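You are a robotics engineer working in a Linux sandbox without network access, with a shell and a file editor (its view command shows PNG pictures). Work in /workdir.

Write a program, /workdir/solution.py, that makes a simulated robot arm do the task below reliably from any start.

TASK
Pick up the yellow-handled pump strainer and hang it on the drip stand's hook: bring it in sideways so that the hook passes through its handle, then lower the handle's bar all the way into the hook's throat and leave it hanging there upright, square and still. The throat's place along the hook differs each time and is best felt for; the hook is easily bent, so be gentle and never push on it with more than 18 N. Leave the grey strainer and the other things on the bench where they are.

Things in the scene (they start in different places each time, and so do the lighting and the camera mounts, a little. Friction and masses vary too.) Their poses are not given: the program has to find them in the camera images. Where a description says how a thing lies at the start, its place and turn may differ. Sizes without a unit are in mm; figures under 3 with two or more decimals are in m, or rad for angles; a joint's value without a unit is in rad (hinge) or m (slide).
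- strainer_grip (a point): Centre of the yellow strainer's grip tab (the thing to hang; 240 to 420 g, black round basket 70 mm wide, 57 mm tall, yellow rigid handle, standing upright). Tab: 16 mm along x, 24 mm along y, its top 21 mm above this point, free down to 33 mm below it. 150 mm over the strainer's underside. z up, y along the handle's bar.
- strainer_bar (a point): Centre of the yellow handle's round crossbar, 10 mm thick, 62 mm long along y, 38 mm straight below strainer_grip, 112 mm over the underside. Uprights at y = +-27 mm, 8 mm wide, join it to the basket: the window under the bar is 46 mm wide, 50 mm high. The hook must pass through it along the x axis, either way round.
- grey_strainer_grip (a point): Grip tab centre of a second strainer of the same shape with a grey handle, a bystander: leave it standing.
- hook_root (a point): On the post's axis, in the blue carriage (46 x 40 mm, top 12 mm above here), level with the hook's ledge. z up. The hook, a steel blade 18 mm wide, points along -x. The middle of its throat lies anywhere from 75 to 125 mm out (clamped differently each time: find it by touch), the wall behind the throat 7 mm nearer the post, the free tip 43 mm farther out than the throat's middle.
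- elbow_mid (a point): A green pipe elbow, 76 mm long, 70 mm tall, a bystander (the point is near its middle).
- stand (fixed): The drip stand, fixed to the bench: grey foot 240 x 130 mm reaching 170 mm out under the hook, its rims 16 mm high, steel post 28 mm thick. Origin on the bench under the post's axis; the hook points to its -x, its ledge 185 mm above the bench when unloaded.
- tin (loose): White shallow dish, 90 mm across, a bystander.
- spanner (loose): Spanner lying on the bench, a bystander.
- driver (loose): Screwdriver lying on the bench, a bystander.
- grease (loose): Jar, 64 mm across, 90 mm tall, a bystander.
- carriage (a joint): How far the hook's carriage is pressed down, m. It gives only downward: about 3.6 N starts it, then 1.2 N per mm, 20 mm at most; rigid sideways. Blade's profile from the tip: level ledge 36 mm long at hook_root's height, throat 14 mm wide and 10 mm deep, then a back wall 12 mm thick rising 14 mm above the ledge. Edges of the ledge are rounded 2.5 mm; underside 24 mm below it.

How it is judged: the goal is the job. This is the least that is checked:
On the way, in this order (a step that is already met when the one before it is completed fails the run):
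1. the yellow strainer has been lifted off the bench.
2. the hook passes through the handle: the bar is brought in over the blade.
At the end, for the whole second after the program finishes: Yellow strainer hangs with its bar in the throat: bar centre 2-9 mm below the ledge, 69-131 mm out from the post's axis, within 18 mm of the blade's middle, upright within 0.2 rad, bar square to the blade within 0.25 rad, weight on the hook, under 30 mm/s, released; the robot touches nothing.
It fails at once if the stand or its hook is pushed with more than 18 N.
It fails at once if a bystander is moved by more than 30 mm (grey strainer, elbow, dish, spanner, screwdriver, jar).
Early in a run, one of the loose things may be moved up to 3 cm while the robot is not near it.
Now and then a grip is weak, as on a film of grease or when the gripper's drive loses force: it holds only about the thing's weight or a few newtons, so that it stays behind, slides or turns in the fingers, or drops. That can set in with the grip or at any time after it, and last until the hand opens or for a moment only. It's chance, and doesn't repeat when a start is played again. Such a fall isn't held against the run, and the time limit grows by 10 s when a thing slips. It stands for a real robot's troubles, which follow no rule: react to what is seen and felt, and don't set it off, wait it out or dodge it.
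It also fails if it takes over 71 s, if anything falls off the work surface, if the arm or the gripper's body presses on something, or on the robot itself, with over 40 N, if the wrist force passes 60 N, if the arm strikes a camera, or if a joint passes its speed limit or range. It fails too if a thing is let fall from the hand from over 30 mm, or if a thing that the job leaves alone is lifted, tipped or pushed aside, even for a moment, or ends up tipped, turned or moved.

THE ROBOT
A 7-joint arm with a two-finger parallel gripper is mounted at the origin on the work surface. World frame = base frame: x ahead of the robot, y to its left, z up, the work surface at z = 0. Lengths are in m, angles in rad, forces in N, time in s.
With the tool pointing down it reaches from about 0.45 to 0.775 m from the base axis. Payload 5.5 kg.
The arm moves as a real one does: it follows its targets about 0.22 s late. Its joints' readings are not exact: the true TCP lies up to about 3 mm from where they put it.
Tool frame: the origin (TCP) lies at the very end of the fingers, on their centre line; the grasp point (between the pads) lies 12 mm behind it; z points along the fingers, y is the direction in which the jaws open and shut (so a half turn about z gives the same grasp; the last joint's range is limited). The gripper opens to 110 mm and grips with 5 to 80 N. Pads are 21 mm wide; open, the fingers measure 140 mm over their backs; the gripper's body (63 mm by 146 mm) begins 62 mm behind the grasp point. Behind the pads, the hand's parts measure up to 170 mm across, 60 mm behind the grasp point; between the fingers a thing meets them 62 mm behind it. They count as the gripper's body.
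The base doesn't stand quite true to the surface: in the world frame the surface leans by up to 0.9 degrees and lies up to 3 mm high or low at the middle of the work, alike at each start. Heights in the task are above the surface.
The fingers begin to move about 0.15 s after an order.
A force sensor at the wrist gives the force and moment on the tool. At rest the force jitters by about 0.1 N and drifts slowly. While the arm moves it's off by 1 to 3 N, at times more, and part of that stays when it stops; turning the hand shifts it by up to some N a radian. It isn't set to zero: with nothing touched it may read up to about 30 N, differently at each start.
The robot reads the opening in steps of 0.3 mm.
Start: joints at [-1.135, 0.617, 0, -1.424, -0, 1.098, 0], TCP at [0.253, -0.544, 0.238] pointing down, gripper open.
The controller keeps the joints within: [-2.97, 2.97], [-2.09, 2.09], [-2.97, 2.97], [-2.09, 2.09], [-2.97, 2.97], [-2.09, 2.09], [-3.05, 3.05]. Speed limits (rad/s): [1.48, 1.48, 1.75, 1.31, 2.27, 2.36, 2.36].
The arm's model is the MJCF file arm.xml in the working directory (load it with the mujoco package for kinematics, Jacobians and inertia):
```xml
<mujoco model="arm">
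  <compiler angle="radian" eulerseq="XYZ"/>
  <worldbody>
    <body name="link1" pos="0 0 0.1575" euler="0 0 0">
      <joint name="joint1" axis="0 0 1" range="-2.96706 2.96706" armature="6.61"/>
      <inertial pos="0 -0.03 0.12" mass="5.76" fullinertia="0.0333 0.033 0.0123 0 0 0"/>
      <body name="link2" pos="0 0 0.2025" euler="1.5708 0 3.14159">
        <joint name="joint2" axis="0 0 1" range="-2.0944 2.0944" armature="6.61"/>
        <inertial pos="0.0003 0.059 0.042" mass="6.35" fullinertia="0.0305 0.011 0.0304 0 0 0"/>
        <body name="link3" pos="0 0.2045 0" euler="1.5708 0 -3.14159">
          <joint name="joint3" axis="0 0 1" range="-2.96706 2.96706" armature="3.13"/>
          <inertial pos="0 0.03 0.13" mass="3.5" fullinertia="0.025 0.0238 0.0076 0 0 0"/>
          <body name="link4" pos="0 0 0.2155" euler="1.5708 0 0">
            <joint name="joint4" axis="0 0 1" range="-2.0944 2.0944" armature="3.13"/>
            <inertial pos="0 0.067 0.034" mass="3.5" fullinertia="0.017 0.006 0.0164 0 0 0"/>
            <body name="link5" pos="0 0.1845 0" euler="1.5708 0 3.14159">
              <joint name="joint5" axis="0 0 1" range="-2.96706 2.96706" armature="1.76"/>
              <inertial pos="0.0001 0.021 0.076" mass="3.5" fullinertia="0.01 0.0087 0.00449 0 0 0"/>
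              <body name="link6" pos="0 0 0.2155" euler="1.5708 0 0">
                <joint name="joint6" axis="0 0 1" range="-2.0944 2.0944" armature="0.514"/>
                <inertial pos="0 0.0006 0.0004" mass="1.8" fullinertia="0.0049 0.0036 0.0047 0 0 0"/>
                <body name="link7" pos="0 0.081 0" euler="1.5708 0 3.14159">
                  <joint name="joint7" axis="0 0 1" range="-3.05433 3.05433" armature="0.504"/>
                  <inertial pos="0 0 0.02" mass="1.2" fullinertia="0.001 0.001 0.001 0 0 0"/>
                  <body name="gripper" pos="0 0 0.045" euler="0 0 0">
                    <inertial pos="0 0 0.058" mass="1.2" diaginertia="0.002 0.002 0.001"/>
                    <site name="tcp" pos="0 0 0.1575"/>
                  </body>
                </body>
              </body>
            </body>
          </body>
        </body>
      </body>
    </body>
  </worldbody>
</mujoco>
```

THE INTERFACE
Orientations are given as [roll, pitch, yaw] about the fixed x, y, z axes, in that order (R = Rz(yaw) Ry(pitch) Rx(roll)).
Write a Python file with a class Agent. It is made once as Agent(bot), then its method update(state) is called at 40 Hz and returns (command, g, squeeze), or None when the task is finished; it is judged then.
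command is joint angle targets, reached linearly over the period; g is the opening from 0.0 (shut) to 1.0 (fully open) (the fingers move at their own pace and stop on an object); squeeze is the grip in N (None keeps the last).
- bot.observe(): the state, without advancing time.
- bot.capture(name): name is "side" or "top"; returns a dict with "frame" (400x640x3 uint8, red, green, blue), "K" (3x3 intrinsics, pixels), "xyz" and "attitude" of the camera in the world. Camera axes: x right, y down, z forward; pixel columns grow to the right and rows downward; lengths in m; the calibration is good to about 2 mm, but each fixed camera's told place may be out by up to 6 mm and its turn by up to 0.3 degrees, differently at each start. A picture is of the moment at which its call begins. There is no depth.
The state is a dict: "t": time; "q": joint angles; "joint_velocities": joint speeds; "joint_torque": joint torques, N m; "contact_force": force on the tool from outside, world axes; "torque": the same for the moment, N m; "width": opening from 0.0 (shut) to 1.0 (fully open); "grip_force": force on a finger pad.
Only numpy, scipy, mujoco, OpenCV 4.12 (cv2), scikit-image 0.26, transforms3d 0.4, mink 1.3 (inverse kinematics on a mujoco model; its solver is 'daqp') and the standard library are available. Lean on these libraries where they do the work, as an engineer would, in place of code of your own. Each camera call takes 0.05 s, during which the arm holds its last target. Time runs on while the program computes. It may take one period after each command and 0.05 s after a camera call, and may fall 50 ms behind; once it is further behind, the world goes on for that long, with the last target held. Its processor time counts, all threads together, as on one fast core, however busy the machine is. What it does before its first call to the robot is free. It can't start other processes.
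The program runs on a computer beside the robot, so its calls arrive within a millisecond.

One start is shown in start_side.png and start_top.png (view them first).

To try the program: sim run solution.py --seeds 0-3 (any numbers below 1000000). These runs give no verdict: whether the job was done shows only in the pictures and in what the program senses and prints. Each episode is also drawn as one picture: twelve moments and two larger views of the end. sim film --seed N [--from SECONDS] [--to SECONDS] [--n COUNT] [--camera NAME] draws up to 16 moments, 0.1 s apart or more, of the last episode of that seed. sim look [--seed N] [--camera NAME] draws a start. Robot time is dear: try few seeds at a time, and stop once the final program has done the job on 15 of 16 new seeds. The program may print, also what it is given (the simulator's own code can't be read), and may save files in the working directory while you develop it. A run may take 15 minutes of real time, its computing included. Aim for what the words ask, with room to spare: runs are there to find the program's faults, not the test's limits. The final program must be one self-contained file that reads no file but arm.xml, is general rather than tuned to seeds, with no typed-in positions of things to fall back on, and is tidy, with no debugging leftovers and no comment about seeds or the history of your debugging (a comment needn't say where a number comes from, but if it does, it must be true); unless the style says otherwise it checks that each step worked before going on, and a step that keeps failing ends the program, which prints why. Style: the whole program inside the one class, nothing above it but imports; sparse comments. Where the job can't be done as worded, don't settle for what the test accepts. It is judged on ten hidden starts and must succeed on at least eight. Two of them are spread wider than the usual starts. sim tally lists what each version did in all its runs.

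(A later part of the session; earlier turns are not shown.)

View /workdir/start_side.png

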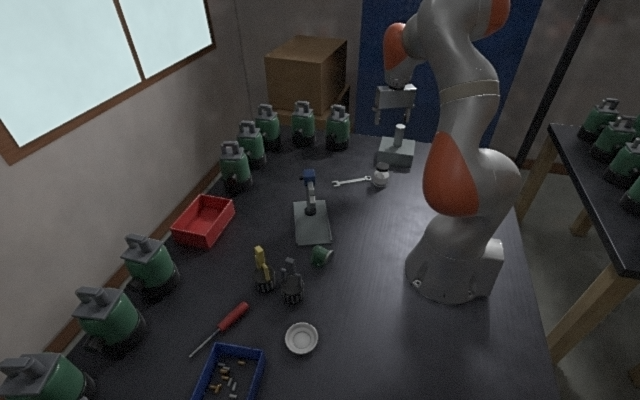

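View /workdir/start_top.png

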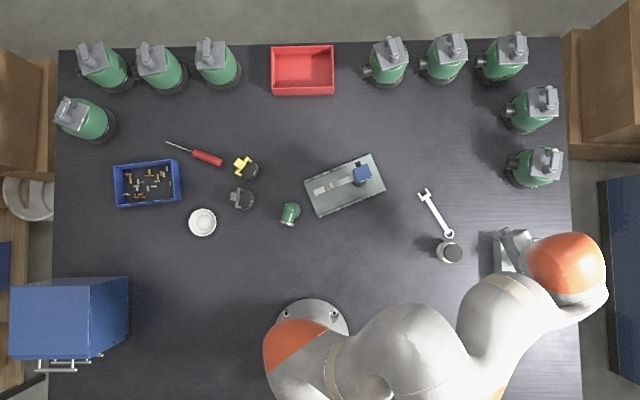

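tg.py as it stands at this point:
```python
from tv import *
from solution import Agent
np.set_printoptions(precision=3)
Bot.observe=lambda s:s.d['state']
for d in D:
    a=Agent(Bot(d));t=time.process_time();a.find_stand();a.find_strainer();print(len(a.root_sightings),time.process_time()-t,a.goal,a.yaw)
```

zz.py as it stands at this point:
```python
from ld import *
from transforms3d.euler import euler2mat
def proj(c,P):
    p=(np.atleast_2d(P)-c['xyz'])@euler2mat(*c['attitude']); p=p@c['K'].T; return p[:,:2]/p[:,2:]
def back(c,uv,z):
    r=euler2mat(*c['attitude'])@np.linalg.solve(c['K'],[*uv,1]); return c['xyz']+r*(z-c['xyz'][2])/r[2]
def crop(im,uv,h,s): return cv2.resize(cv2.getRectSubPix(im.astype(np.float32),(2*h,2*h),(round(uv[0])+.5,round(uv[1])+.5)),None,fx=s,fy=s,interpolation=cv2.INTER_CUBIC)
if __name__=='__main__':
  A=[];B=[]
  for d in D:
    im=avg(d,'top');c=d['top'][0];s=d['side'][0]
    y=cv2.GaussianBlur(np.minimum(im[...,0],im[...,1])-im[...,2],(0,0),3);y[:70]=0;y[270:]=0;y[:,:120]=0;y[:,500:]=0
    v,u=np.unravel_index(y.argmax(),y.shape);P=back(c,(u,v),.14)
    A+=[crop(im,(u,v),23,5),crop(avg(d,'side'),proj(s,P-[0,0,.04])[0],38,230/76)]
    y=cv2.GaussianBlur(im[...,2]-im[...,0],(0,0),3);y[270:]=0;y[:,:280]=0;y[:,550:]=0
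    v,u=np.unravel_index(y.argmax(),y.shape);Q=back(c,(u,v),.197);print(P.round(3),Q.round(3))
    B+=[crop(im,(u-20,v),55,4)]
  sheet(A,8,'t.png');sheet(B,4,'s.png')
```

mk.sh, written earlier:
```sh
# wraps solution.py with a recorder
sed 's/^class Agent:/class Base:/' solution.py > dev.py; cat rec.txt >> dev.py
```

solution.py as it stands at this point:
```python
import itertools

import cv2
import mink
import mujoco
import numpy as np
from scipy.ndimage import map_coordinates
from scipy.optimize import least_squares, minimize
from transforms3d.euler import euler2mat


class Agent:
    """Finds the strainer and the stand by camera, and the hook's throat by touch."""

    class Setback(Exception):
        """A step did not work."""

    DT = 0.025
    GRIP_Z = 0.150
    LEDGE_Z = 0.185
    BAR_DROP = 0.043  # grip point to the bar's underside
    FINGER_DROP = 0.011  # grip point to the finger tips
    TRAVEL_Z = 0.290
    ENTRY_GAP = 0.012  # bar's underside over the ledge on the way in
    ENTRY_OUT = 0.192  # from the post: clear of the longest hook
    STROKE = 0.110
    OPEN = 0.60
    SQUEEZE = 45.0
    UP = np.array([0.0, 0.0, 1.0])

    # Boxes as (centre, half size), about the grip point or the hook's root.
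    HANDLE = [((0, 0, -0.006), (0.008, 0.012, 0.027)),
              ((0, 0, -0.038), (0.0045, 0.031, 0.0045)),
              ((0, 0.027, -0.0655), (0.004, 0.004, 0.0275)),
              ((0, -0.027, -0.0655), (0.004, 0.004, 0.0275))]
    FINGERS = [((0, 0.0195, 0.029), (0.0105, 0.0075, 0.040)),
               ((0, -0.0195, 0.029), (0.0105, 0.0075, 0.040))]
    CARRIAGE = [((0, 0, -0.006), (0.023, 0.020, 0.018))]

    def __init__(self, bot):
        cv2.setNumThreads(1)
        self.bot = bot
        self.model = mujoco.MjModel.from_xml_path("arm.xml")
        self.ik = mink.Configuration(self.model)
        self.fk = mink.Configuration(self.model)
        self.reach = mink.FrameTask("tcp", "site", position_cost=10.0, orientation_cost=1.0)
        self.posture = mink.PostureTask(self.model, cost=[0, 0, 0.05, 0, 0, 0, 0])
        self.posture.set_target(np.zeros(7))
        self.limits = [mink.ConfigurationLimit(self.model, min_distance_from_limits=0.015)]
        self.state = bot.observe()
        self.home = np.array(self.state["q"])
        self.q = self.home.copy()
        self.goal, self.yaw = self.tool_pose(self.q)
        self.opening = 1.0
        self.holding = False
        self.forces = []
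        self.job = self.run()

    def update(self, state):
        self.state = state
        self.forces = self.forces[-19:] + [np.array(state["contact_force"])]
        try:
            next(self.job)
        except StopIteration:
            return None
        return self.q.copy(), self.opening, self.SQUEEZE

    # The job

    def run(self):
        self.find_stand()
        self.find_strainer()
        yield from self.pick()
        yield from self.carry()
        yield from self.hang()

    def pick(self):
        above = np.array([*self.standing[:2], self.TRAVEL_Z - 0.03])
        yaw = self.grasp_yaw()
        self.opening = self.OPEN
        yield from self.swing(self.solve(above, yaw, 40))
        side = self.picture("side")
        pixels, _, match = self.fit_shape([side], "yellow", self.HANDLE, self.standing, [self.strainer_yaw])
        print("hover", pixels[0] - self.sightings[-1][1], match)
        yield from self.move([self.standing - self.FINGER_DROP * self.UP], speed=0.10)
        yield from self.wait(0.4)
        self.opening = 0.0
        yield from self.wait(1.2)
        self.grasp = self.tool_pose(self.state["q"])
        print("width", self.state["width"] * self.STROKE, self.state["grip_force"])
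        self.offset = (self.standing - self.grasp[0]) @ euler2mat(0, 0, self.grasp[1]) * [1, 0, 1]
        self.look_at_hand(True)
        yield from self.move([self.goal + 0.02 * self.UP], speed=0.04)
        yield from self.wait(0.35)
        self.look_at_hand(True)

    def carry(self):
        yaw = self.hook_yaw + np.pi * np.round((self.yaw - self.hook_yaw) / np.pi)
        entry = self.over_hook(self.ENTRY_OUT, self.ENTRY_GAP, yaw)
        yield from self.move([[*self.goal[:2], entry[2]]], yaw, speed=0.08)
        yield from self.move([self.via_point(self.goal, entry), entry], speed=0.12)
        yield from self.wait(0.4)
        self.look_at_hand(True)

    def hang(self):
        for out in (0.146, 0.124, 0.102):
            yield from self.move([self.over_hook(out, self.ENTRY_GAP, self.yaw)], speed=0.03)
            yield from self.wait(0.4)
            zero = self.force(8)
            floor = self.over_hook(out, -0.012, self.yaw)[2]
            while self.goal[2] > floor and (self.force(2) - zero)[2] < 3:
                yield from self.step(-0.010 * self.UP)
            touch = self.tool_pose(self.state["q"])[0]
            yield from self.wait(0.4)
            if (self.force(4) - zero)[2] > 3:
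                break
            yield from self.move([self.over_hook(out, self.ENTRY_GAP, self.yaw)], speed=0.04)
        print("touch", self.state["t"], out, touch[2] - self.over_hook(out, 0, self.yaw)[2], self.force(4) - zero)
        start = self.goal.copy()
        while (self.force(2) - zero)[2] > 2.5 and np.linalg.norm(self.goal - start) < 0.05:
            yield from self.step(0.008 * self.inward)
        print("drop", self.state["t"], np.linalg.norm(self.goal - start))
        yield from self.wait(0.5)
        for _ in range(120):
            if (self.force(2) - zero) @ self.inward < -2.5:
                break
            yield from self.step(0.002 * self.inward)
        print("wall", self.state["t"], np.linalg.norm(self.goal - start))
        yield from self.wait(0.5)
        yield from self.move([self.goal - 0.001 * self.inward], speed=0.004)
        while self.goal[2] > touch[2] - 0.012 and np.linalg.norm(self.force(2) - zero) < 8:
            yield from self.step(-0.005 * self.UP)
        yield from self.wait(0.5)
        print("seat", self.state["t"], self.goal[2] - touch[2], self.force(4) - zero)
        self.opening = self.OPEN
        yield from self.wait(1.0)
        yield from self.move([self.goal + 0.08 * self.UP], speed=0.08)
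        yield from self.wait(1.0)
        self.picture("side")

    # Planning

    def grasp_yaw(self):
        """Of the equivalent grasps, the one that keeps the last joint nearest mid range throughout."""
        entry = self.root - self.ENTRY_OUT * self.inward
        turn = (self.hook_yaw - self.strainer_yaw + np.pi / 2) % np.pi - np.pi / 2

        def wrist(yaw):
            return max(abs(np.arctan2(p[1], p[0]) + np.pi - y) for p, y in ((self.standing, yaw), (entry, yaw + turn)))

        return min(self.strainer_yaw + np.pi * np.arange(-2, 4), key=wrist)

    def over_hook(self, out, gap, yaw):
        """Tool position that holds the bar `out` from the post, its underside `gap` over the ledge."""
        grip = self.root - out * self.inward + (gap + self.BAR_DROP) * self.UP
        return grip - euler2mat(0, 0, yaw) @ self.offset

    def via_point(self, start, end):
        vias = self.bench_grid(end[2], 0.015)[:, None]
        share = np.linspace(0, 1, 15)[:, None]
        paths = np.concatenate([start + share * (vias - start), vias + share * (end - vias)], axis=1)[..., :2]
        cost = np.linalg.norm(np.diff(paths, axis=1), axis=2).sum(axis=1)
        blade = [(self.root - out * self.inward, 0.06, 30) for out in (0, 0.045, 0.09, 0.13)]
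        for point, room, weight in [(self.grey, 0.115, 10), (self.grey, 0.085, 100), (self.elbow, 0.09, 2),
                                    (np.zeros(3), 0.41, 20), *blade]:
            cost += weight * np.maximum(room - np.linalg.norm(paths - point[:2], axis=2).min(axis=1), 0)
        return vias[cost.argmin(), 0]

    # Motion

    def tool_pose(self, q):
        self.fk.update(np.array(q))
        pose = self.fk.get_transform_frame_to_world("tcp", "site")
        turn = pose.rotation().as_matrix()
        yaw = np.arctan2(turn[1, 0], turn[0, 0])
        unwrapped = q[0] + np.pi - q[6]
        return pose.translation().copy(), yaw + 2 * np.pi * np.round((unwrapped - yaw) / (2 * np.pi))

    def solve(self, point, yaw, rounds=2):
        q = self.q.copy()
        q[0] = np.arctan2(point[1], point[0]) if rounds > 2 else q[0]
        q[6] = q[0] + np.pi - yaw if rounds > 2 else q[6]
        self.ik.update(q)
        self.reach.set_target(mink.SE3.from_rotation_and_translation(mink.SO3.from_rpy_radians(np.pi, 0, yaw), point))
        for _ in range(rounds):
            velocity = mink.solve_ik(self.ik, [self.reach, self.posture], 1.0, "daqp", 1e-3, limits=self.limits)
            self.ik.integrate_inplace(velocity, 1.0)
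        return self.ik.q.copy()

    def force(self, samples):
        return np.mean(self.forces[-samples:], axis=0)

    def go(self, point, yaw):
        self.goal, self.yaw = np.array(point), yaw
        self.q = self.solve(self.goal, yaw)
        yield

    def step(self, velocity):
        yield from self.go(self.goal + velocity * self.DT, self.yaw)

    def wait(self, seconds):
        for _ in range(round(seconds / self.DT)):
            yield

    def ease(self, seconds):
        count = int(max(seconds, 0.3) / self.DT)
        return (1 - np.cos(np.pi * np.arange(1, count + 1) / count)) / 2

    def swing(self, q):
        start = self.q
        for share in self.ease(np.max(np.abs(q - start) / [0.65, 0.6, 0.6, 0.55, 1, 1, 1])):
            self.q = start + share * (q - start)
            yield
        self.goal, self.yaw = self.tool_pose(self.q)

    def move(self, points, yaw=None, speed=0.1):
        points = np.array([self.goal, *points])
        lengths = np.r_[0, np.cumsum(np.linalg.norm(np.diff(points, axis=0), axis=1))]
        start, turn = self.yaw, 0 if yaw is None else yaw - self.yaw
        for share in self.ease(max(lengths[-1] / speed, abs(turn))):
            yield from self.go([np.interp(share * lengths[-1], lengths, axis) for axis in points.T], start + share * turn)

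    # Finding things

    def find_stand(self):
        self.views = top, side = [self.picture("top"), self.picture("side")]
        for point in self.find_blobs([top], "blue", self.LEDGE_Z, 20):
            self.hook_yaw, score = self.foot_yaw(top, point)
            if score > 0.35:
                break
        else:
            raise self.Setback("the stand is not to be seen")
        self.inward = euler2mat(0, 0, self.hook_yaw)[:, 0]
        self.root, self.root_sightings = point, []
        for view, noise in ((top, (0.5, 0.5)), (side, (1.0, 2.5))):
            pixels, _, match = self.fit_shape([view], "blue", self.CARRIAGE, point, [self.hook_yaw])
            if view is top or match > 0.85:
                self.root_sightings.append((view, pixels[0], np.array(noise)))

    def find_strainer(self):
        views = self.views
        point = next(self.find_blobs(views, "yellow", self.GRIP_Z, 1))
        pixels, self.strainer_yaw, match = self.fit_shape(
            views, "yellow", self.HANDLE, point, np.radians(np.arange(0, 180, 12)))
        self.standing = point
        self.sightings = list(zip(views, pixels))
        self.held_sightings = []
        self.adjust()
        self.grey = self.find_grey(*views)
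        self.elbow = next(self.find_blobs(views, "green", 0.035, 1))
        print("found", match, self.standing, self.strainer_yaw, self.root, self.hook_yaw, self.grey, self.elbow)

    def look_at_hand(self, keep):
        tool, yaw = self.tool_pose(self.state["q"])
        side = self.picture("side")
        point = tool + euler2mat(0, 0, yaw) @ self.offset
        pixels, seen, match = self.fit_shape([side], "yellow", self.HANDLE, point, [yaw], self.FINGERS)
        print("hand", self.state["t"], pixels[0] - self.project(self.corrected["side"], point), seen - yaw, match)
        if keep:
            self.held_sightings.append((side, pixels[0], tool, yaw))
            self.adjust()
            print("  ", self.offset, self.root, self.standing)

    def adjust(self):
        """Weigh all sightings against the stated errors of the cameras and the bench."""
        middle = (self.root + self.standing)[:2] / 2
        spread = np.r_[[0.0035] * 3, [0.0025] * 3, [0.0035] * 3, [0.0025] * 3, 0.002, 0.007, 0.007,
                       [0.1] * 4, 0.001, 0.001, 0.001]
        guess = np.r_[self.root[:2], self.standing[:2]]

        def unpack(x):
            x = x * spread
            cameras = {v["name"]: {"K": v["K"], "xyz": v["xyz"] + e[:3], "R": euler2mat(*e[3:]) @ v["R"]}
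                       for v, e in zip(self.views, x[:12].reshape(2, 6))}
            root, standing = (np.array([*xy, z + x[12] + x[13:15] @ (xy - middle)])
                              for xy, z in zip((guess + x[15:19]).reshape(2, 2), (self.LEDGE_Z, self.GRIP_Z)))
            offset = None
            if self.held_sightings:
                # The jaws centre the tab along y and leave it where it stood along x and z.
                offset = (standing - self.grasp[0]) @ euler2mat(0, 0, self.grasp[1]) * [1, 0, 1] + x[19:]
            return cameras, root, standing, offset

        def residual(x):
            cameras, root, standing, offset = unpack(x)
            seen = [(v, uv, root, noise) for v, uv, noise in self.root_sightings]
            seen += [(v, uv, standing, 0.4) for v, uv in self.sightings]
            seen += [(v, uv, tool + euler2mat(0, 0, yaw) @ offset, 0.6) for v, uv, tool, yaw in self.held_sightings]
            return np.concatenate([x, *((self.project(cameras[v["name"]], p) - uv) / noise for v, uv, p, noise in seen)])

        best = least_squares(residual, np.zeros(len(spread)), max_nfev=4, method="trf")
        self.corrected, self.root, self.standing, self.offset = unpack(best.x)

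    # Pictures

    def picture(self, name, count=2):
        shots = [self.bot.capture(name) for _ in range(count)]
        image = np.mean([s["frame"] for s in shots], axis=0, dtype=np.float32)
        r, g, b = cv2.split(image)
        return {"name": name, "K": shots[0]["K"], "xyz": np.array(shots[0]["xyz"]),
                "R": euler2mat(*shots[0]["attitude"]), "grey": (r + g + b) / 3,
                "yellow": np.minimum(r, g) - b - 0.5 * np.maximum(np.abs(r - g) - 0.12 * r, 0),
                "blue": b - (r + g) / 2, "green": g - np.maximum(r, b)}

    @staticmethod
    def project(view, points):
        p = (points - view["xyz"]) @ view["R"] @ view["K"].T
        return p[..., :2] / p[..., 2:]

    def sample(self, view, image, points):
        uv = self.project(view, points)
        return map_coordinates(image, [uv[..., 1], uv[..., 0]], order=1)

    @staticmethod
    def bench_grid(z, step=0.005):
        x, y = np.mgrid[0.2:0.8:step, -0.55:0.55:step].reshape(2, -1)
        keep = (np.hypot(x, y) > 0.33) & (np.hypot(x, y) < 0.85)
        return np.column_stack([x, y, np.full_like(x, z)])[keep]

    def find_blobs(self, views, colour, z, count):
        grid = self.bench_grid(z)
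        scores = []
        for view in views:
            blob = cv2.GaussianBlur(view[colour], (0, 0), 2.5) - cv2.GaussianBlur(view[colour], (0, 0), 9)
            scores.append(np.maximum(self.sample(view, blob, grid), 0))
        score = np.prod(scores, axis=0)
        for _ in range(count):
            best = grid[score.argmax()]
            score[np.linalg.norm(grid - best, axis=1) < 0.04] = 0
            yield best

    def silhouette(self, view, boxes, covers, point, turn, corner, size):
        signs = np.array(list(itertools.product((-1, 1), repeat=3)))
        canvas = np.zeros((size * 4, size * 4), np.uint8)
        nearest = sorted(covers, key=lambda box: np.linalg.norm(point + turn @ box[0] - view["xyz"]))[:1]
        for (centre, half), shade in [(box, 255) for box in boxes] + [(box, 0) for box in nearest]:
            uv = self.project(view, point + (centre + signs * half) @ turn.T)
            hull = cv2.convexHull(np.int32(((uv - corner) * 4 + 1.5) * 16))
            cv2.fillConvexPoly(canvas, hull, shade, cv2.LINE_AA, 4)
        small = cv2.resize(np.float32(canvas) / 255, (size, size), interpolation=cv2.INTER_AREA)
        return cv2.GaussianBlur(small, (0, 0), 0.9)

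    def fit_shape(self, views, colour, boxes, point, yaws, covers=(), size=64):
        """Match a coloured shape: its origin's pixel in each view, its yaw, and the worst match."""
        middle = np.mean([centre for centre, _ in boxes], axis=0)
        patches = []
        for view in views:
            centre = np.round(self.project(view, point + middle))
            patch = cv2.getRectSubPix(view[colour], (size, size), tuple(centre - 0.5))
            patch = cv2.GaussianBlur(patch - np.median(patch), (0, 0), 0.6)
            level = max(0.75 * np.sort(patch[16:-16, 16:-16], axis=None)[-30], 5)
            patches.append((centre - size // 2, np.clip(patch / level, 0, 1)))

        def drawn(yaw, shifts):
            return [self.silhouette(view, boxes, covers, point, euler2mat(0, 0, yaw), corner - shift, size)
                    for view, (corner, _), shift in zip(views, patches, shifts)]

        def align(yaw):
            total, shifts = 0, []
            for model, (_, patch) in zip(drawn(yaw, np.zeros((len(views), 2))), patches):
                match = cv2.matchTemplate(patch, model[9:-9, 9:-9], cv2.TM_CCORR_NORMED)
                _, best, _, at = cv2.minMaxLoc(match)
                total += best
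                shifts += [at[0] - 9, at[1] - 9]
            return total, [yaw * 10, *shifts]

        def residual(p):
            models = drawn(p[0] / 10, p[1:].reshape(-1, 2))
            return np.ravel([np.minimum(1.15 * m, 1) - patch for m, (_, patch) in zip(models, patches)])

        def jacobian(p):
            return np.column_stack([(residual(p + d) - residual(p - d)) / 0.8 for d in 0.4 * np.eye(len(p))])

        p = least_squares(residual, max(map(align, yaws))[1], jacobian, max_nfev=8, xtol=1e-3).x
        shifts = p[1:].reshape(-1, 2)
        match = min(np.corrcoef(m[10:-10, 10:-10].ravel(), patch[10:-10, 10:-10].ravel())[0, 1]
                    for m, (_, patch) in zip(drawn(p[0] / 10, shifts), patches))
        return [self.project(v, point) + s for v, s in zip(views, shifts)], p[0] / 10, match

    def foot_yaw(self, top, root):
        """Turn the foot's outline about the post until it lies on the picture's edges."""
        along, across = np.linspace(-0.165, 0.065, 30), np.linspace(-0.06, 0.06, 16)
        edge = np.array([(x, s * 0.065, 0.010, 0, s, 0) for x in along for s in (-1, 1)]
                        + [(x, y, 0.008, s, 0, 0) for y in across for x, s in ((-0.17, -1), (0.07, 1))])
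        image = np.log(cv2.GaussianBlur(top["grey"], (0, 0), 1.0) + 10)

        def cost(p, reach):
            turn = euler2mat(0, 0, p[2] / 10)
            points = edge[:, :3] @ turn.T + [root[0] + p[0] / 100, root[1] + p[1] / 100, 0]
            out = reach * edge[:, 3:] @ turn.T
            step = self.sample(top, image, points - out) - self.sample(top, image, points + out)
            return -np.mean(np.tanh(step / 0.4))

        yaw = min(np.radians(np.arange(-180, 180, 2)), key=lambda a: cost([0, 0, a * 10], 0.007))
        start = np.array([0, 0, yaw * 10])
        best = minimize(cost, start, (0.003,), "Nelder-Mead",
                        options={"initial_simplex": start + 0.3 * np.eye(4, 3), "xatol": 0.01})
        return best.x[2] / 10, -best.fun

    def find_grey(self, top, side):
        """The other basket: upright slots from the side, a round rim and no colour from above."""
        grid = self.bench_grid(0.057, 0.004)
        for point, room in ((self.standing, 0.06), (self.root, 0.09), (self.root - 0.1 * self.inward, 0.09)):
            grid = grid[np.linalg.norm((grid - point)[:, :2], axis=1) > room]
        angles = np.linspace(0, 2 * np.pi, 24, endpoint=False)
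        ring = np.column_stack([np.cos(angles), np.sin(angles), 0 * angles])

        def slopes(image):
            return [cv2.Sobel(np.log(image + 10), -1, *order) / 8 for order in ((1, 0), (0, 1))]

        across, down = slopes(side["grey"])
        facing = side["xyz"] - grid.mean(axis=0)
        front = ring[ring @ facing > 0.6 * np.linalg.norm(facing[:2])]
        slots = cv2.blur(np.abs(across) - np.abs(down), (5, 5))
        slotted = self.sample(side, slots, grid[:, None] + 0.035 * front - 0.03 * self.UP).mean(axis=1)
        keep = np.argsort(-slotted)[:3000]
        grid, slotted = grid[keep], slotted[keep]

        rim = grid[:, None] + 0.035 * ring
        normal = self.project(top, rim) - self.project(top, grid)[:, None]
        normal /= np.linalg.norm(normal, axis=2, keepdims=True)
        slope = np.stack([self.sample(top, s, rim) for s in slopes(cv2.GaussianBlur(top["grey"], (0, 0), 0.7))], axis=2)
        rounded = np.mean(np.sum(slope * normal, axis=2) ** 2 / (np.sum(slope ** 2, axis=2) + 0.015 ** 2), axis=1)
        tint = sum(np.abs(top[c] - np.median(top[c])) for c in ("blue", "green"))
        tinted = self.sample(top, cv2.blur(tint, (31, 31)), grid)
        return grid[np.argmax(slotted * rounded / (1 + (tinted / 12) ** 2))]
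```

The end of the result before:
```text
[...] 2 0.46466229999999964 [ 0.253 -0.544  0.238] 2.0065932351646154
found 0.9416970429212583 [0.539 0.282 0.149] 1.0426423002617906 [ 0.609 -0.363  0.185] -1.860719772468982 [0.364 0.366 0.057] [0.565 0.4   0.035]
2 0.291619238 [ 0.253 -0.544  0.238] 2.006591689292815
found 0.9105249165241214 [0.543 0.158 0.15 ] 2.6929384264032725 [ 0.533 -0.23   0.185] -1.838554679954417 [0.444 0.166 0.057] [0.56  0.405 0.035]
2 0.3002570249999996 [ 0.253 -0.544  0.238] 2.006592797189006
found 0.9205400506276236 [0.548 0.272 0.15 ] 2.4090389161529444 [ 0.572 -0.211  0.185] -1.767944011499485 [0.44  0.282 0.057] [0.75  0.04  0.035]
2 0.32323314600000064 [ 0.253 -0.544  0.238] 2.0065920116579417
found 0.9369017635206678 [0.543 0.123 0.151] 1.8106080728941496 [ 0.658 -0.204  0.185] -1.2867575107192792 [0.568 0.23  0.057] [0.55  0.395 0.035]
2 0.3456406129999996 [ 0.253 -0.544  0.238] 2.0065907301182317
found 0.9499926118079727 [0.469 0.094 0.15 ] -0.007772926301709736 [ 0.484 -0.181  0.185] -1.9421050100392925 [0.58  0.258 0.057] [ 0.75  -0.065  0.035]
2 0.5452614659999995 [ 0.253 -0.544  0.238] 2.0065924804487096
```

```bash
cd /workdir; python - <<'E'
s=open('solution.py').read()
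s=s.replace("""            blob = cv2.GaussianBlur(view[colour], (0, 0), 2.5) - cv2.GaussianBlur(view[colour], (0, 0), 9)
""","""            image = np.maximum(view[colour], np.median(view[colour][::4, ::4]))
            blob = cv2.GaussianBlur(image, (0, 0), 2.5) - cv2.GaussianBlur(image, (0, 0), 9)
""")
s=s.replace("""        return grid[np.argmax(slotted * rounded / (1 + (tinted / 12) ** 2))]
""","""        inner, outer = (np.median(self.sample(top, top["grey"], grid[:, None] + r * ring), axis=1) for r in (0.025, 0.06))
        pale = np.maximum(inner / (outer + 1) - 1.1, 0)
        score = slotted * rounded / (1 + (tinted / 12) ** 2 + (pale / 0.3) ** 2)
        print('ratio',score.max()/score[np.linalg.norm(grid-grid[score.argmax()],axis=1)>.05].max())
        return grid[score.argmax()]
""")
open('solution.py','w').write(s)
E
OMP_NUM_THREADS=1 python tg.py | grep -v "^[12] "; sed -i "/print('ratio'/d" solution.py; sh mk.sh; sim run dev.py --seeds 0-1
```

```text
ratio 2.3527421527924233
found 0.9228656844962742 [0.539 0.06  0.151] 1.1511791518184018 [ 0.53  -0.3    0.185] -1.2134773560602057 [0.456 0.21  0.057] [0.355 0.06  0.035]
ratio 3.3436054541224536
found 0.9569259743859012 [0.633 0.298 0.149] 1.224697045641023 [ 0.453 -0.221  0.185] -1.9675575532416854 [0.452 0.274 0.057] [0.33  0.025 0.035]
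ratio 4.79671244419245
found 0.9387093699408151 [0.574 0.136 0.15 ] 1.2382665876091083 [ 0.596 -0.146  0.185] -1.9214610950654145 [0.448 0.166 0.057] [0.37  0.035 0.035]
ratio 2.5573068798608563
found 0.9224968943566809 [0.494 0.192 0.15 ] 0.40009421379903776 [ 0.398 -0.244  0.185] -1.509232401875043 [0.388 0.242 0.057] [0.405 0.055 0.035]
ratio 2.74072495861075
found 0.9490435731959798 [0.517 0.27  0.149] 1.2196632036096038 [ 0.6   -0.347  0.185] -1.749848883069225 [0.632 0.238 0.057] [0.405 0.035 0.035]
ratio 4.542459968015137
found 0.923092210562133 [0.584 0.266 0.149] 1.7224266512890263 [ 0.423 -0.344  0.185] -1.9049834127234817 [0.492 0.222 0.057] [ 0.41  -0.005  0.035]
ratio 5.470968882379685
found 0.92170278006743 [0.641 0.195 0.15 ] 1.9128470283973165 [ 0.482 -0.338  0.185] -1.8004059284114384 [0.448 0.254 0.057] [0.375 0.005 0.035]
ratio 4.163850140921587
found 0.923912211041986 [0.459 0.234 0.149] 0.2693202639211619 [ 0.514 -0.176  0.185] -1.6746464220890176 [0.628 0.178 0.057] [0.395 0.075 0.035]
ratio 2.987206790544389
found 0.9300991627037533 [0.441 0.205 0.15 ] 1.2010847560658449 [ 0.541 -0.283  0.185] -1.3456240449866688 [0.616 0.154 0.057] [0.365 0.05  0.035]
ratio 1.9833744755985254
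found 0.9494567491657571 [0.512 0.267 0.149] 1.6174356436039126 [ 0.464 -0.302  0.185] -1.3540635246670862 [0.536 0.158 0.057] [0.355 0.06  0.035]
ratio 3.7307357591377155
found 0.92571209931179 [0.363 0.323 0.15 ] 0.5086736108470766 [ 0.41  -0.263  0.185] -1.9500906299119876 [0.592 0.222 0.057] [0.34  0.05  0.035]
ratio 1.138059602874934
found 0.9416970429212583 [0.539 0.282 0.149] 1.0426423002617906 [ 0.609 -0.363  0.185] -1.860719772468982 [ 0.276 -0.406  0.057] [0.375 0.055 0.035]
ratio 2.3358940548129654
found 0.9105249165241214 [0.543 0.158 0.15 ] 2.6929384264032725 [ 0.533 -0.23   0.185] -1.838554679954417 [0.444 0.166 0.057] [0.345 0.05  0.035]
ratio 4.904105868853081
found 0.9205400506276236 [0.548 0.272 0.15 ] 2.4090389161529444 [ 0.572 -0.211  0.185] -1.767944011499485 [0.44  0.282 0.057] [0.395 0.04  0.035]
ratio 2.9608057492394653
found 0.9369017635206678 [0.543 0.123 0.151] 1.8106080728941496 [ 0.658 -0.204  0.185] -1.2867575107192792 [0.568 0.23  0.057] [ 0.355 -0.005  0.035]
ratio 2.0172653398280196
found 0.9499926118079727 [0.469 0.094 0.15 ] -0.007772926301709736 [ 0.484 -0.181  0.185] -1.9421050100392925 [0.58  0.258 0.057] [ 0.375 -0.02   0.035]
seed 0: ran (41.33 s, 0.1 s of it while the program computed)
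  peaks (forces smoothed over 0.04 s; joint_speed as a share of its limit): {'wrist_N': 16.65, 'joint_speed': 0.69}
  printed:
    data/r_1799223625177484490.pkl
    found 0.9570434035180233 [0.6332 0.298  0.1492] 1.2224085191473373 [ 0.453  -0.2216  0.185 ] -1.9684805884773162 [0.452 0.274 0.057] [0.33  0.025 0.035]
    hover [-0.0258 -0.0113] 0.9630938772776639
    width 0.0005634389140271493 0.0
    hand 5.6 [ 9.7832 -2.8241] 0.14339428170662405 0.6746560255691842
       [ 0.0091 -0.001   0.0103] [ 0.4623 -0.2303  0.1849] [0.6446 0.2891 0.1473]
    hand 6.525 [4.6702 2.6054] 0.3484927358715888 0.7987668339311097
       [ 0.0094 -0.0013  0.0084] [ 0.4652 -0.2332  0.1849] [0.6488 0.2859 0.1463]
    hand 10.9 [ -6.9575 -11.8542] -0.08675815129583775 0.4594906041351035
       [ 0.0053 -0.001   0.0127] [ 0.4599 -0.2264  0.185 ] [0.6415 0.2929 0.1497]
    touch 25.4 0.102 -0.009868197156329084 [-0.368  -0.1805  0.0912]
    drop 25.4 0.0
    wall 28.9 0.006000000000001002
    seat 36.95 -0.012006802843667203 [-1.8142  1.6015 14.7694]
seed 1: stopped at 3.54 s: the force at the wrist passed 60 N (3.54 s, 0.12 s of it while the program computed)
  peaks (forces smoothed over 0.04 s; joint_speed as a share of its limit): {'wrist_N': 71.47, 'joint_speed': 0.66}
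  printed:
    data/r_1799223625154625002.pkl
    found 0.9229911288125368 [0.5391 0.06   0.1507] 1.1569263650413035 [ 0.5301 -0.2996  0.1854] -1.2137103707267471 [0.456 0.21  0.057] [0.355 0.06  0.035]
    hover [0.3513 0.0993] 0.9456676206298218
seed 0 drawn, picture: /workdir/pics/film_18_0.png
seed 1 drawn, picture: /workdir/pics/film_18_1.png
2 run
```

View /workdir/pics/film_18_1.png

```bash
cd /workdir; python -c "
import pickle,numpy as np
np.set_printoptions(precision=3,suppress=True,linewidth=220)
L=pickle.load(open('data/r_1799223625177484490.pkl','rb'))[0]
print(L[:240:8,[0,1,2,3,4,5,6,7,8,9,13,14,16,17,18,19,20,21,22]])"
```

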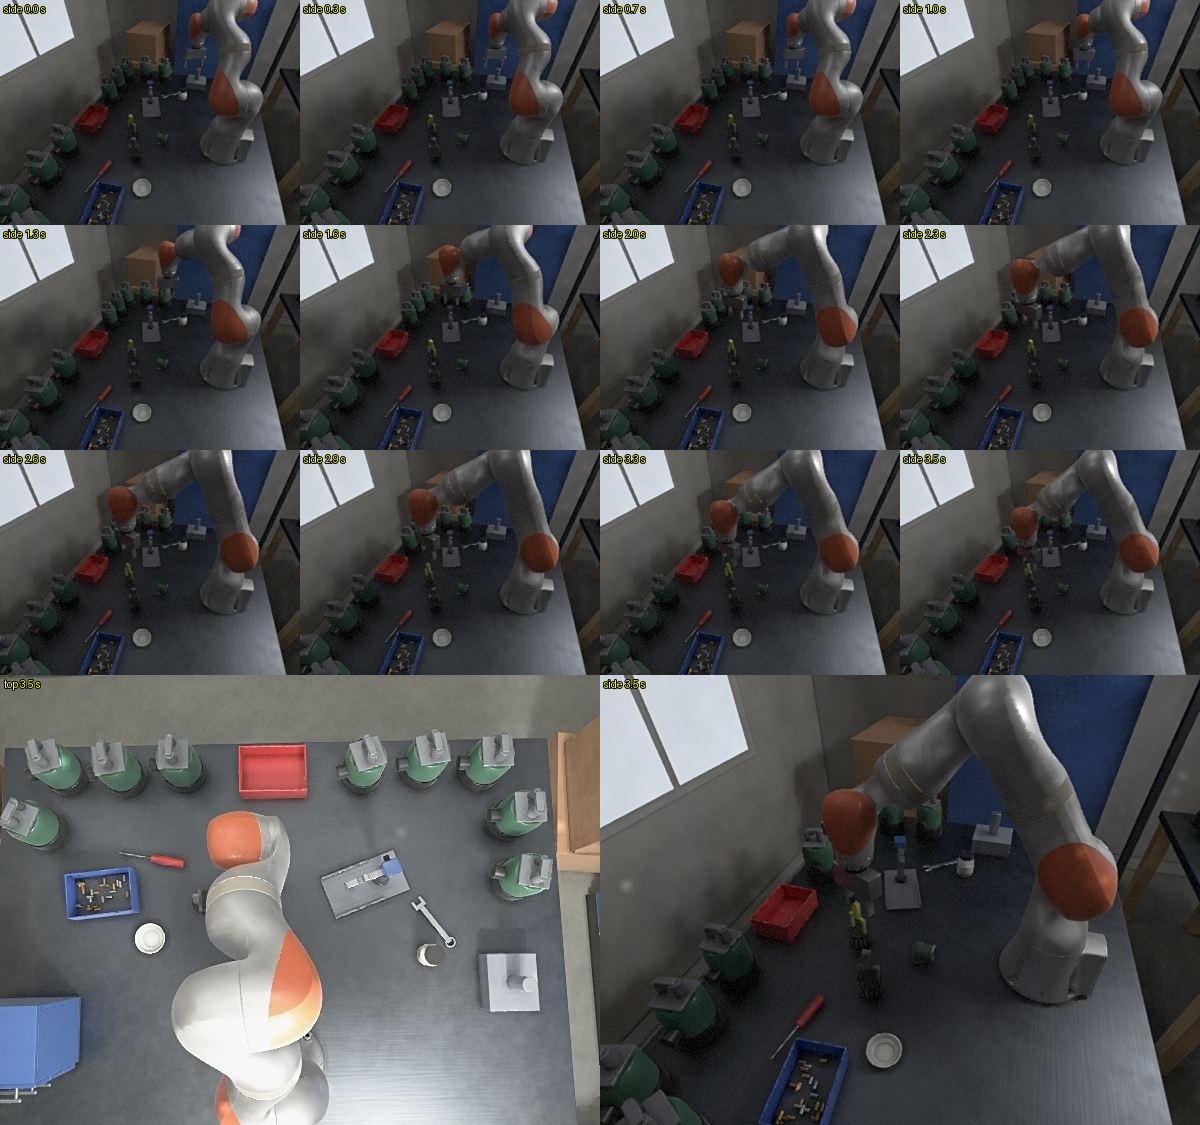

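```text
[[ 0.     0.253 -0.544  0.238  0.253 -0.544  0.238  2.511  4.521 -7.553  0.999  0.    -1.135  0.617  0.    -1.424 -0.     1.098  0.   ]
 [ 0.5    0.254 -0.544  0.238  0.253 -0.544  0.238  1.412  4.126 -7.723  0.917  0.    -1.133  0.618 -0.    -1.424 -0.     1.099 -0.001]
 [ 0.7    0.271 -0.538  0.238  0.253 -0.544  0.238  0.038  3.836 -7.776  0.607  0.    -1.104  0.622 -0.    -1.416 -0.     1.103 -0.016]
 [ 0.9    0.313 -0.521  0.239  0.253 -0.544  0.238  0.289  2.98  -8.067  0.599  0.    -1.029  0.632 -0.    -1.394 -0.     1.114 -0.053]
 [ 1.1    0.38  -0.486  0.241  0.253 -0.544  0.238  1.397  3.157 -8.099  0.599  0.    -0.907  0.649 -0.    -1.36  -0.     1.131 -0.113]
 [ 1.3    0.46  -0.427  0.244  0.253 -0.544  0.238  0.34   2.763 -8.064  0.599  0.    -0.748  0.671 -0.    -1.315 -0.     1.154 -0.192]
 [ 1.5    0.542 -0.341  0.247  0.253 -0.544  0.238  3.162  4.426 -7.716  0.599  0.    -0.562  0.697 -0.    -1.263 -0.     1.18  -0.285]
 [ 1.7    0.611 -0.23   0.25   0.253 -0.544  0.238  3.128  3.581 -7.778  0.599  0.    -0.36   0.726 -0.    -1.206 -0.     1.209 -0.385]
 [ 1.9    0.658 -0.105  0.252  0.253 -0.544  0.238  4.021  3.531 -7.64   0.599  0.    -0.158  0.754  0.    -1.149  0.     1.238 -0.485]
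 [ 2.1    0.677  0.021  0.255  0.253 -0.544  0.238  2.716  4.948 -6.646  0.599  0.     0.031  0.78   0.    -1.096  0.     1.265 -0.579]
 [ 2.3    0.674  0.133  0.257  0.253 -0.544  0.238  2.456  6.738 -6.784  0.599  0.     0.194  0.803  0.    -1.05   0.     1.289 -0.66 ]
 [ 2.5    0.658  0.219  0.259  0.253 -0.544  0.238  1.328  5.728 -8.202  0.599  0.     0.321  0.821  0.    -1.014  0.     1.307 -0.723]
 [ 2.7    0.642  0.273  0.26   0.633  0.298  0.26   1.143  6.406 -8.544  0.599  0.     0.402  0.832  0.    -0.991  0.     1.318 -0.763]
 [ 3.     0.634  0.296  0.259  0.633  0.298  0.25   1.615  3.795 -7.178  0.599  0.     0.437  0.837  0.    -0.982  0.     1.322 -0.781]
 [ 3.2    0.633  0.298  0.251  0.633  0.298  0.226  1.464  3.505 -7.065  0.599  0.     0.44   0.844  0.    -0.992 -0.     1.305 -0.782]
 [ 3.4    0.633  0.298  0.23   0.633  0.298  0.195  1.211  3.545 -6.802  0.599  0.     0.44   0.861 -0.    -1.016 -0.     1.265 -0.782]
 [ 3.6    0.633  0.298  0.201  0.633  0.298  0.165  1.298  3.646 -8.598  0.599  0.     0.44   0.888 -0.    -1.043 -0.     1.211 -0.783]
 [ 3.8    0.633  0.298  0.171  0.633  0.298  0.144  2.048  3.418 -7.683  0.599  0.     0.44   0.918  0.    -1.065  0.     1.158 -0.783]
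 [ 4.     0.633  0.298  0.149  0.633  0.298  0.138  1.271  4.323 -8.536  0.599  0.     0.44   0.943  0.    -1.078  0.     1.121 -0.783]
 [ 4.2    0.633  0.298  0.14   0.633  0.298  0.138  1.969  3.85  -7.95   0.599  0.     0.44   0.953  0.    -1.083  0.     1.105 -0.783]
 [ 4.4    0.633  0.298  0.138  0.633  0.298  0.138  1.682  3.779 -8.119  0.599  0.     0.44   0.955 -0.    -1.084 -0.     1.103 -0.783]
 [ 4.6    0.633  0.298  0.138  0.633  0.298  0.138  1.909  3.77  -7.957  0.517  0.     0.44   0.956 -0.    -1.084  0.     1.102 -0.783]
 [ 4.8    0.633  0.298  0.138  0.633  0.298  0.138  1.591  4.117 -7.923  0.026  0.158  0.44   0.956  0.    -1.084  0.     1.102 -0.783]
 [ 5.     0.633  0.298  0.138  0.633  0.298  0.138  1.726  3.805 -7.826  0.005  0.     0.44   0.956 -0.    -1.084 -0.     1.102 -0.783]
 [ 5.2    0.633  0.298  0.138  0.633  0.298  0.138  1.71   3.758 -7.933  0.005  0.     0.44   0.956 -0.    -1.084 -0.     1.102 -0.783]
 [ 5.4    0.633  0.298  0.138  0.633  0.298  0.138  1.738  3.829 -7.897  0.005  0.     0.44   0.956  0.    -1.084  0.     1.102 -0.783]
 [ 5.6    0.633  0.298  0.138  0.633  0.298  0.138  1.717  3.66  -7.884  0.005  0.     0.44   0.956 -0.    -1.084 -0.     1.102 -0.783]
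 [ 5.9    0.633  0.298  0.139  0.633  0.298  0.147  1.848  3.376 -8.081  0.005  0.     0.44   0.955  0.    -1.084  0.     1.103 -0.783]
 [ 6.1    0.633  0.298  0.146  0.633  0.298  0.158  1.951  4.314 -7.95   0.005  0.     0.44   0.946  0.    -1.08  -0.     1.115 -0.783]
 [ 6.3    0.633  0.298  0.155  0.633  0.298  0.158  1.539  3.707 -7.179  0.005  0.     0.44   0.936 -0.    -1.076 -0.     1.13  -0.783]]
```

```bash
cd /workdir; cat > rd.py <<'E'
from zz import *
def run(name):
    L,root,yaw=pickle.load(open(name,'rb'));S=[];f=open(name+'.img','rb')
    try:
        while 1:S.append(pickle.load(f))
    except EOFError: pass
    return L,root,yaw,S
E
python - <<'E'
from rd import *
A=[]
for n in ['data/r_1799223625177484490.pkl','data/r_1799223625154625002.pkl']:
  L,root,yaw,S=run(n)
  for t,nm,c in S[::2]:
    p=L[np.argmin(abs(L[:,0]-t)),1:4];u=proj(c,p)[0]
    im=crop(255*(c['frame']/255)**.7,u,50,4);cv2.circle(im,(198,198),4,(255,0,0),-1);cv2.putText(im,'%s %.1f'%(nm,t),(5,20),0,.6,(255,0,0));A.append(im)
sheet(A,5,'t.png')
E
```

View /workdir/t.png

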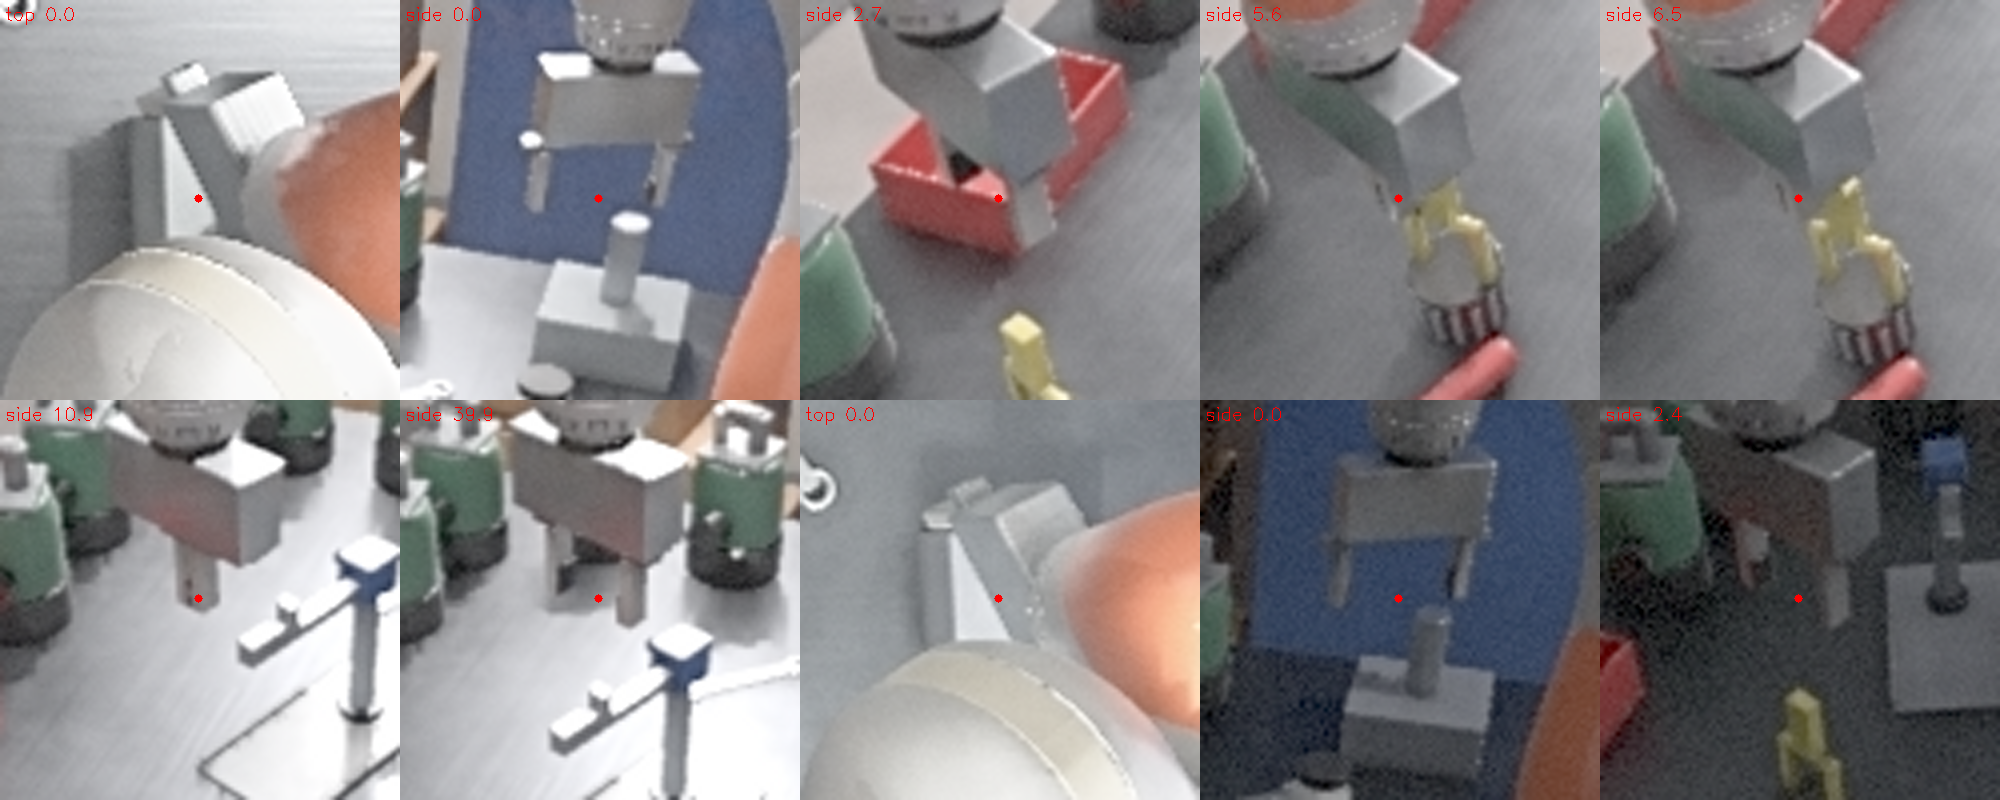

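```bash
cd /workdir; sim film --seed 0 --from 2.7 --to 5.2 --n 12 --camera side;sim film --seed 1 --from 2.4 --to 3.5 --n 12 --camera side; python -c "
import pickle,numpy as np
np.set_printoptions(precision=3,suppress=True,linewidth=220)
L=pickle.load(open('data/r_1799223625177484490.pkl','rb'))[0]
print(L[145:185,[0,1,2,3,7,8,9,13,14]])
L=pickle.load(open('data/r_1799223625154625002.pkl','rb'))[0]
print(L[-20:,[0,1,2,3,7,8,9,13,14]])"
```

```text
picture: /workdir/pics/part_0_0.png
picture: /workdir/pics/part_1_1.png
[[  4.025   0.633   0.298   0.147   1.688   4.483  -8.446   0.599   0.   ]
 [  4.05    0.633   0.298   0.146   1.853   3.968  -8.561   0.599   0.   ]
 [  4.075   0.633   0.298   0.144   1.996   3.679  -8.267   0.599   0.   ]
 [  4.1     0.633   0.298   0.143   1.926   3.581  -8.594   0.599   0.   ]
 [  4.125   0.633   0.298   0.142   2.03    3.179  -8.564   0.599   0.   ]
 [  4.15    0.633   0.298   0.141   1.951   3.781  -8.375   0.599   0.   ]
 [  4.175   0.633   0.298   0.141   1.857   3.72   -8.168   0.599   0.   ]
 [  4.2     0.633   0.298   0.14    1.969   3.85   -7.95    0.599   0.   ]
 [  4.225   0.633   0.298   0.14    2.165   3.713  -7.924   0.599   0.   ]
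 [  4.25    0.633   0.298   0.139   2.19    3.65   -7.774   0.599   0.   ]
 [  4.275   0.633   0.298   0.139   2.185   3.759  -7.823   0.599   0.   ]
 [  4.3     0.633   0.298   0.139   2.162   3.743  -7.948   0.599   0.   ]
 [  4.325   0.633   0.298   0.139   1.844   3.81   -8.116   0.599   0.   ]
 [  4.35    0.633   0.298   0.139   1.887   3.611  -8.235   0.599   0.   ]
 [  4.375   0.633   0.298   0.139   1.783   3.824  -8.069   0.599   0.   ]
 [  4.4     0.633   0.298   0.138   1.682   3.779  -8.119   0.599   0.   ]
 [  4.425   0.633   0.298   0.138   1.764   3.805  -8.118   0.599   0.   ]
 [  4.45    0.633   0.298   0.138   1.88    3.811  -8.153   0.599   0.   ]
 [  4.475   0.633   0.298   0.138   1.921   3.881  -8.111   0.599   0.   ]
 [  4.5     0.633   0.298   0.138   1.934   3.731  -7.992   0.599   0.   ]
 [  4.525   0.633   0.298   0.138   1.874   3.817  -7.964   0.599   0.   ]
 [  4.55    0.633   0.298   0.138   1.912   3.794  -7.888   0.599   0.   ]
 [  4.575   0.633   0.298   0.138   1.848   3.743  -8.007   0.574   0.   ]
 [  4.6     0.633   0.298   0.138   1.909   3.77   -7.957   0.517   0.   ]
 [  4.625   0.633   0.298   0.138   1.78    3.672  -7.935   0.446   0.   ]
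 [  4.65    0.633   0.298   0.138   1.861   3.771  -7.932   0.366   0.   ]
 [  4.675   0.633   0.298   0.138   2.568   3.547  -7.284   0.279   0.277]
 [  4.7     0.633   0.298   0.138   8.436   3.121 -10.479   0.207  47.485]
 [  4.725   0.633   0.298   0.138   2.899   4.088  -7.887   0.123   0.211]
 [  4.75    0.633   0.298   0.138   1.915   3.861  -8.178   0.072   0.247]
 [  4.775   0.633   0.298   0.138   1.43    4.193  -7.941   0.044   0.202]
 [  4.8     0.633   0.298   0.138   1.591   4.117  -7.923   0.026   0.158]
 [  4.825   0.633   0.298   0.138   1.482   4.206  -7.9     0.015   0.168]
 [  4.85    0.633   0.298   0.138   1.788   3.615  -7.862   0.008   0.   ]
 [  4.875   0.633   0.298   0.138   1.782   3.674  -7.823   0.005   0.   ]
 [  4.9     0.633   0.298   0.138   1.824   3.781  -7.856   0.005   0.   ]
 [  4.925   0.633   0.298   0.138   1.764   3.731  -7.877   0.005   0.   ]
 [  4.95    0.633   0.298   0.138   1.807   3.818  -7.887   0.005   0.   ]
 [  4.975   0.633   0.298   0.138   1.767   3.737  -7.975   0.005   0.   ]
 [  5.      0.633   0.298   0.138   1.726   3.805  -7.826   0.005   0.   ]]
[[ 2.925  0.539  0.06   0.249 -0.072 -4.52  -1.233  0.599  0.   ]
 [ 2.95   0.539  0.06   0.247 -0.382 -4.607 -0.888  0.599  0.   ]
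 [ 2.975  0.539  0.06   0.244 -0.135 -4.361 -1.254  0.599  0.   ]
 [ 3.     0.539  0.06   0.242 -0.053 -4.671 -1.371  0.599  0.   ]
 [ 3.025  0.539  0.06   0.239  0.773 -4.681 -1.011  0.599  0.   ]
 [ 3.05   0.539  0.06   0.236  0.463 -5.046 -1.791  0.599  0.   ]
 [ 3.075  0.539  0.06   0.233  0.143 -4.662 -1.622  0.599  0.   ]
 [ 3.1    0.539  0.06   0.23   0.296 -4.515 -1.761  0.599  0.   ]
 [ 3.125  0.539  0.06   0.227  0.609 -4.645 -1.249  0.599  0.   ]
 [ 3.15   0.539  0.06   0.223  0.692 -4.222 -1.177  0.599  0.   ]
 [ 3.175  0.539  0.06   0.22   0.627 -4.748 -1.458  0.599  0.   ]
 [ 3.2    0.539  0.06   0.216  1.216 -4.435 -2.217  0.599  0.   ]
 [ 3.225  0.539  0.06   0.213  1.132 -4.063 -2.283  0.599  0.   ]
 [ 3.25   0.539  0.06   0.209  0.998 -3.856 -2.592  0.599  0.   ]
 [ 3.275  0.539  0.06   0.205  0.899 -4.133 -2.257  0.599  0.   ]
 [ 3.3    0.539  0.06   0.201  0.248 -4.185 -2.25   0.599  0.   ]
 [ 3.325  0.539  0.06   0.198  0.199 -4.003 -2.361  0.599  0.   ]
 [ 3.35   0.539  0.06   0.194 -0.255 -4.886 -2.442  0.599  0.   ]
 [ 3.375  0.539  0.06   0.19   0.344 -4.618 -2.456  0.599  0.   ]
 [ 3.4    0.539  0.06   0.186  0.6   -4.895 -1.932  0.599  0.   ]]
```

View /workdir/pics/part_0_0.png

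View /workdir/pics/part_1_1.png

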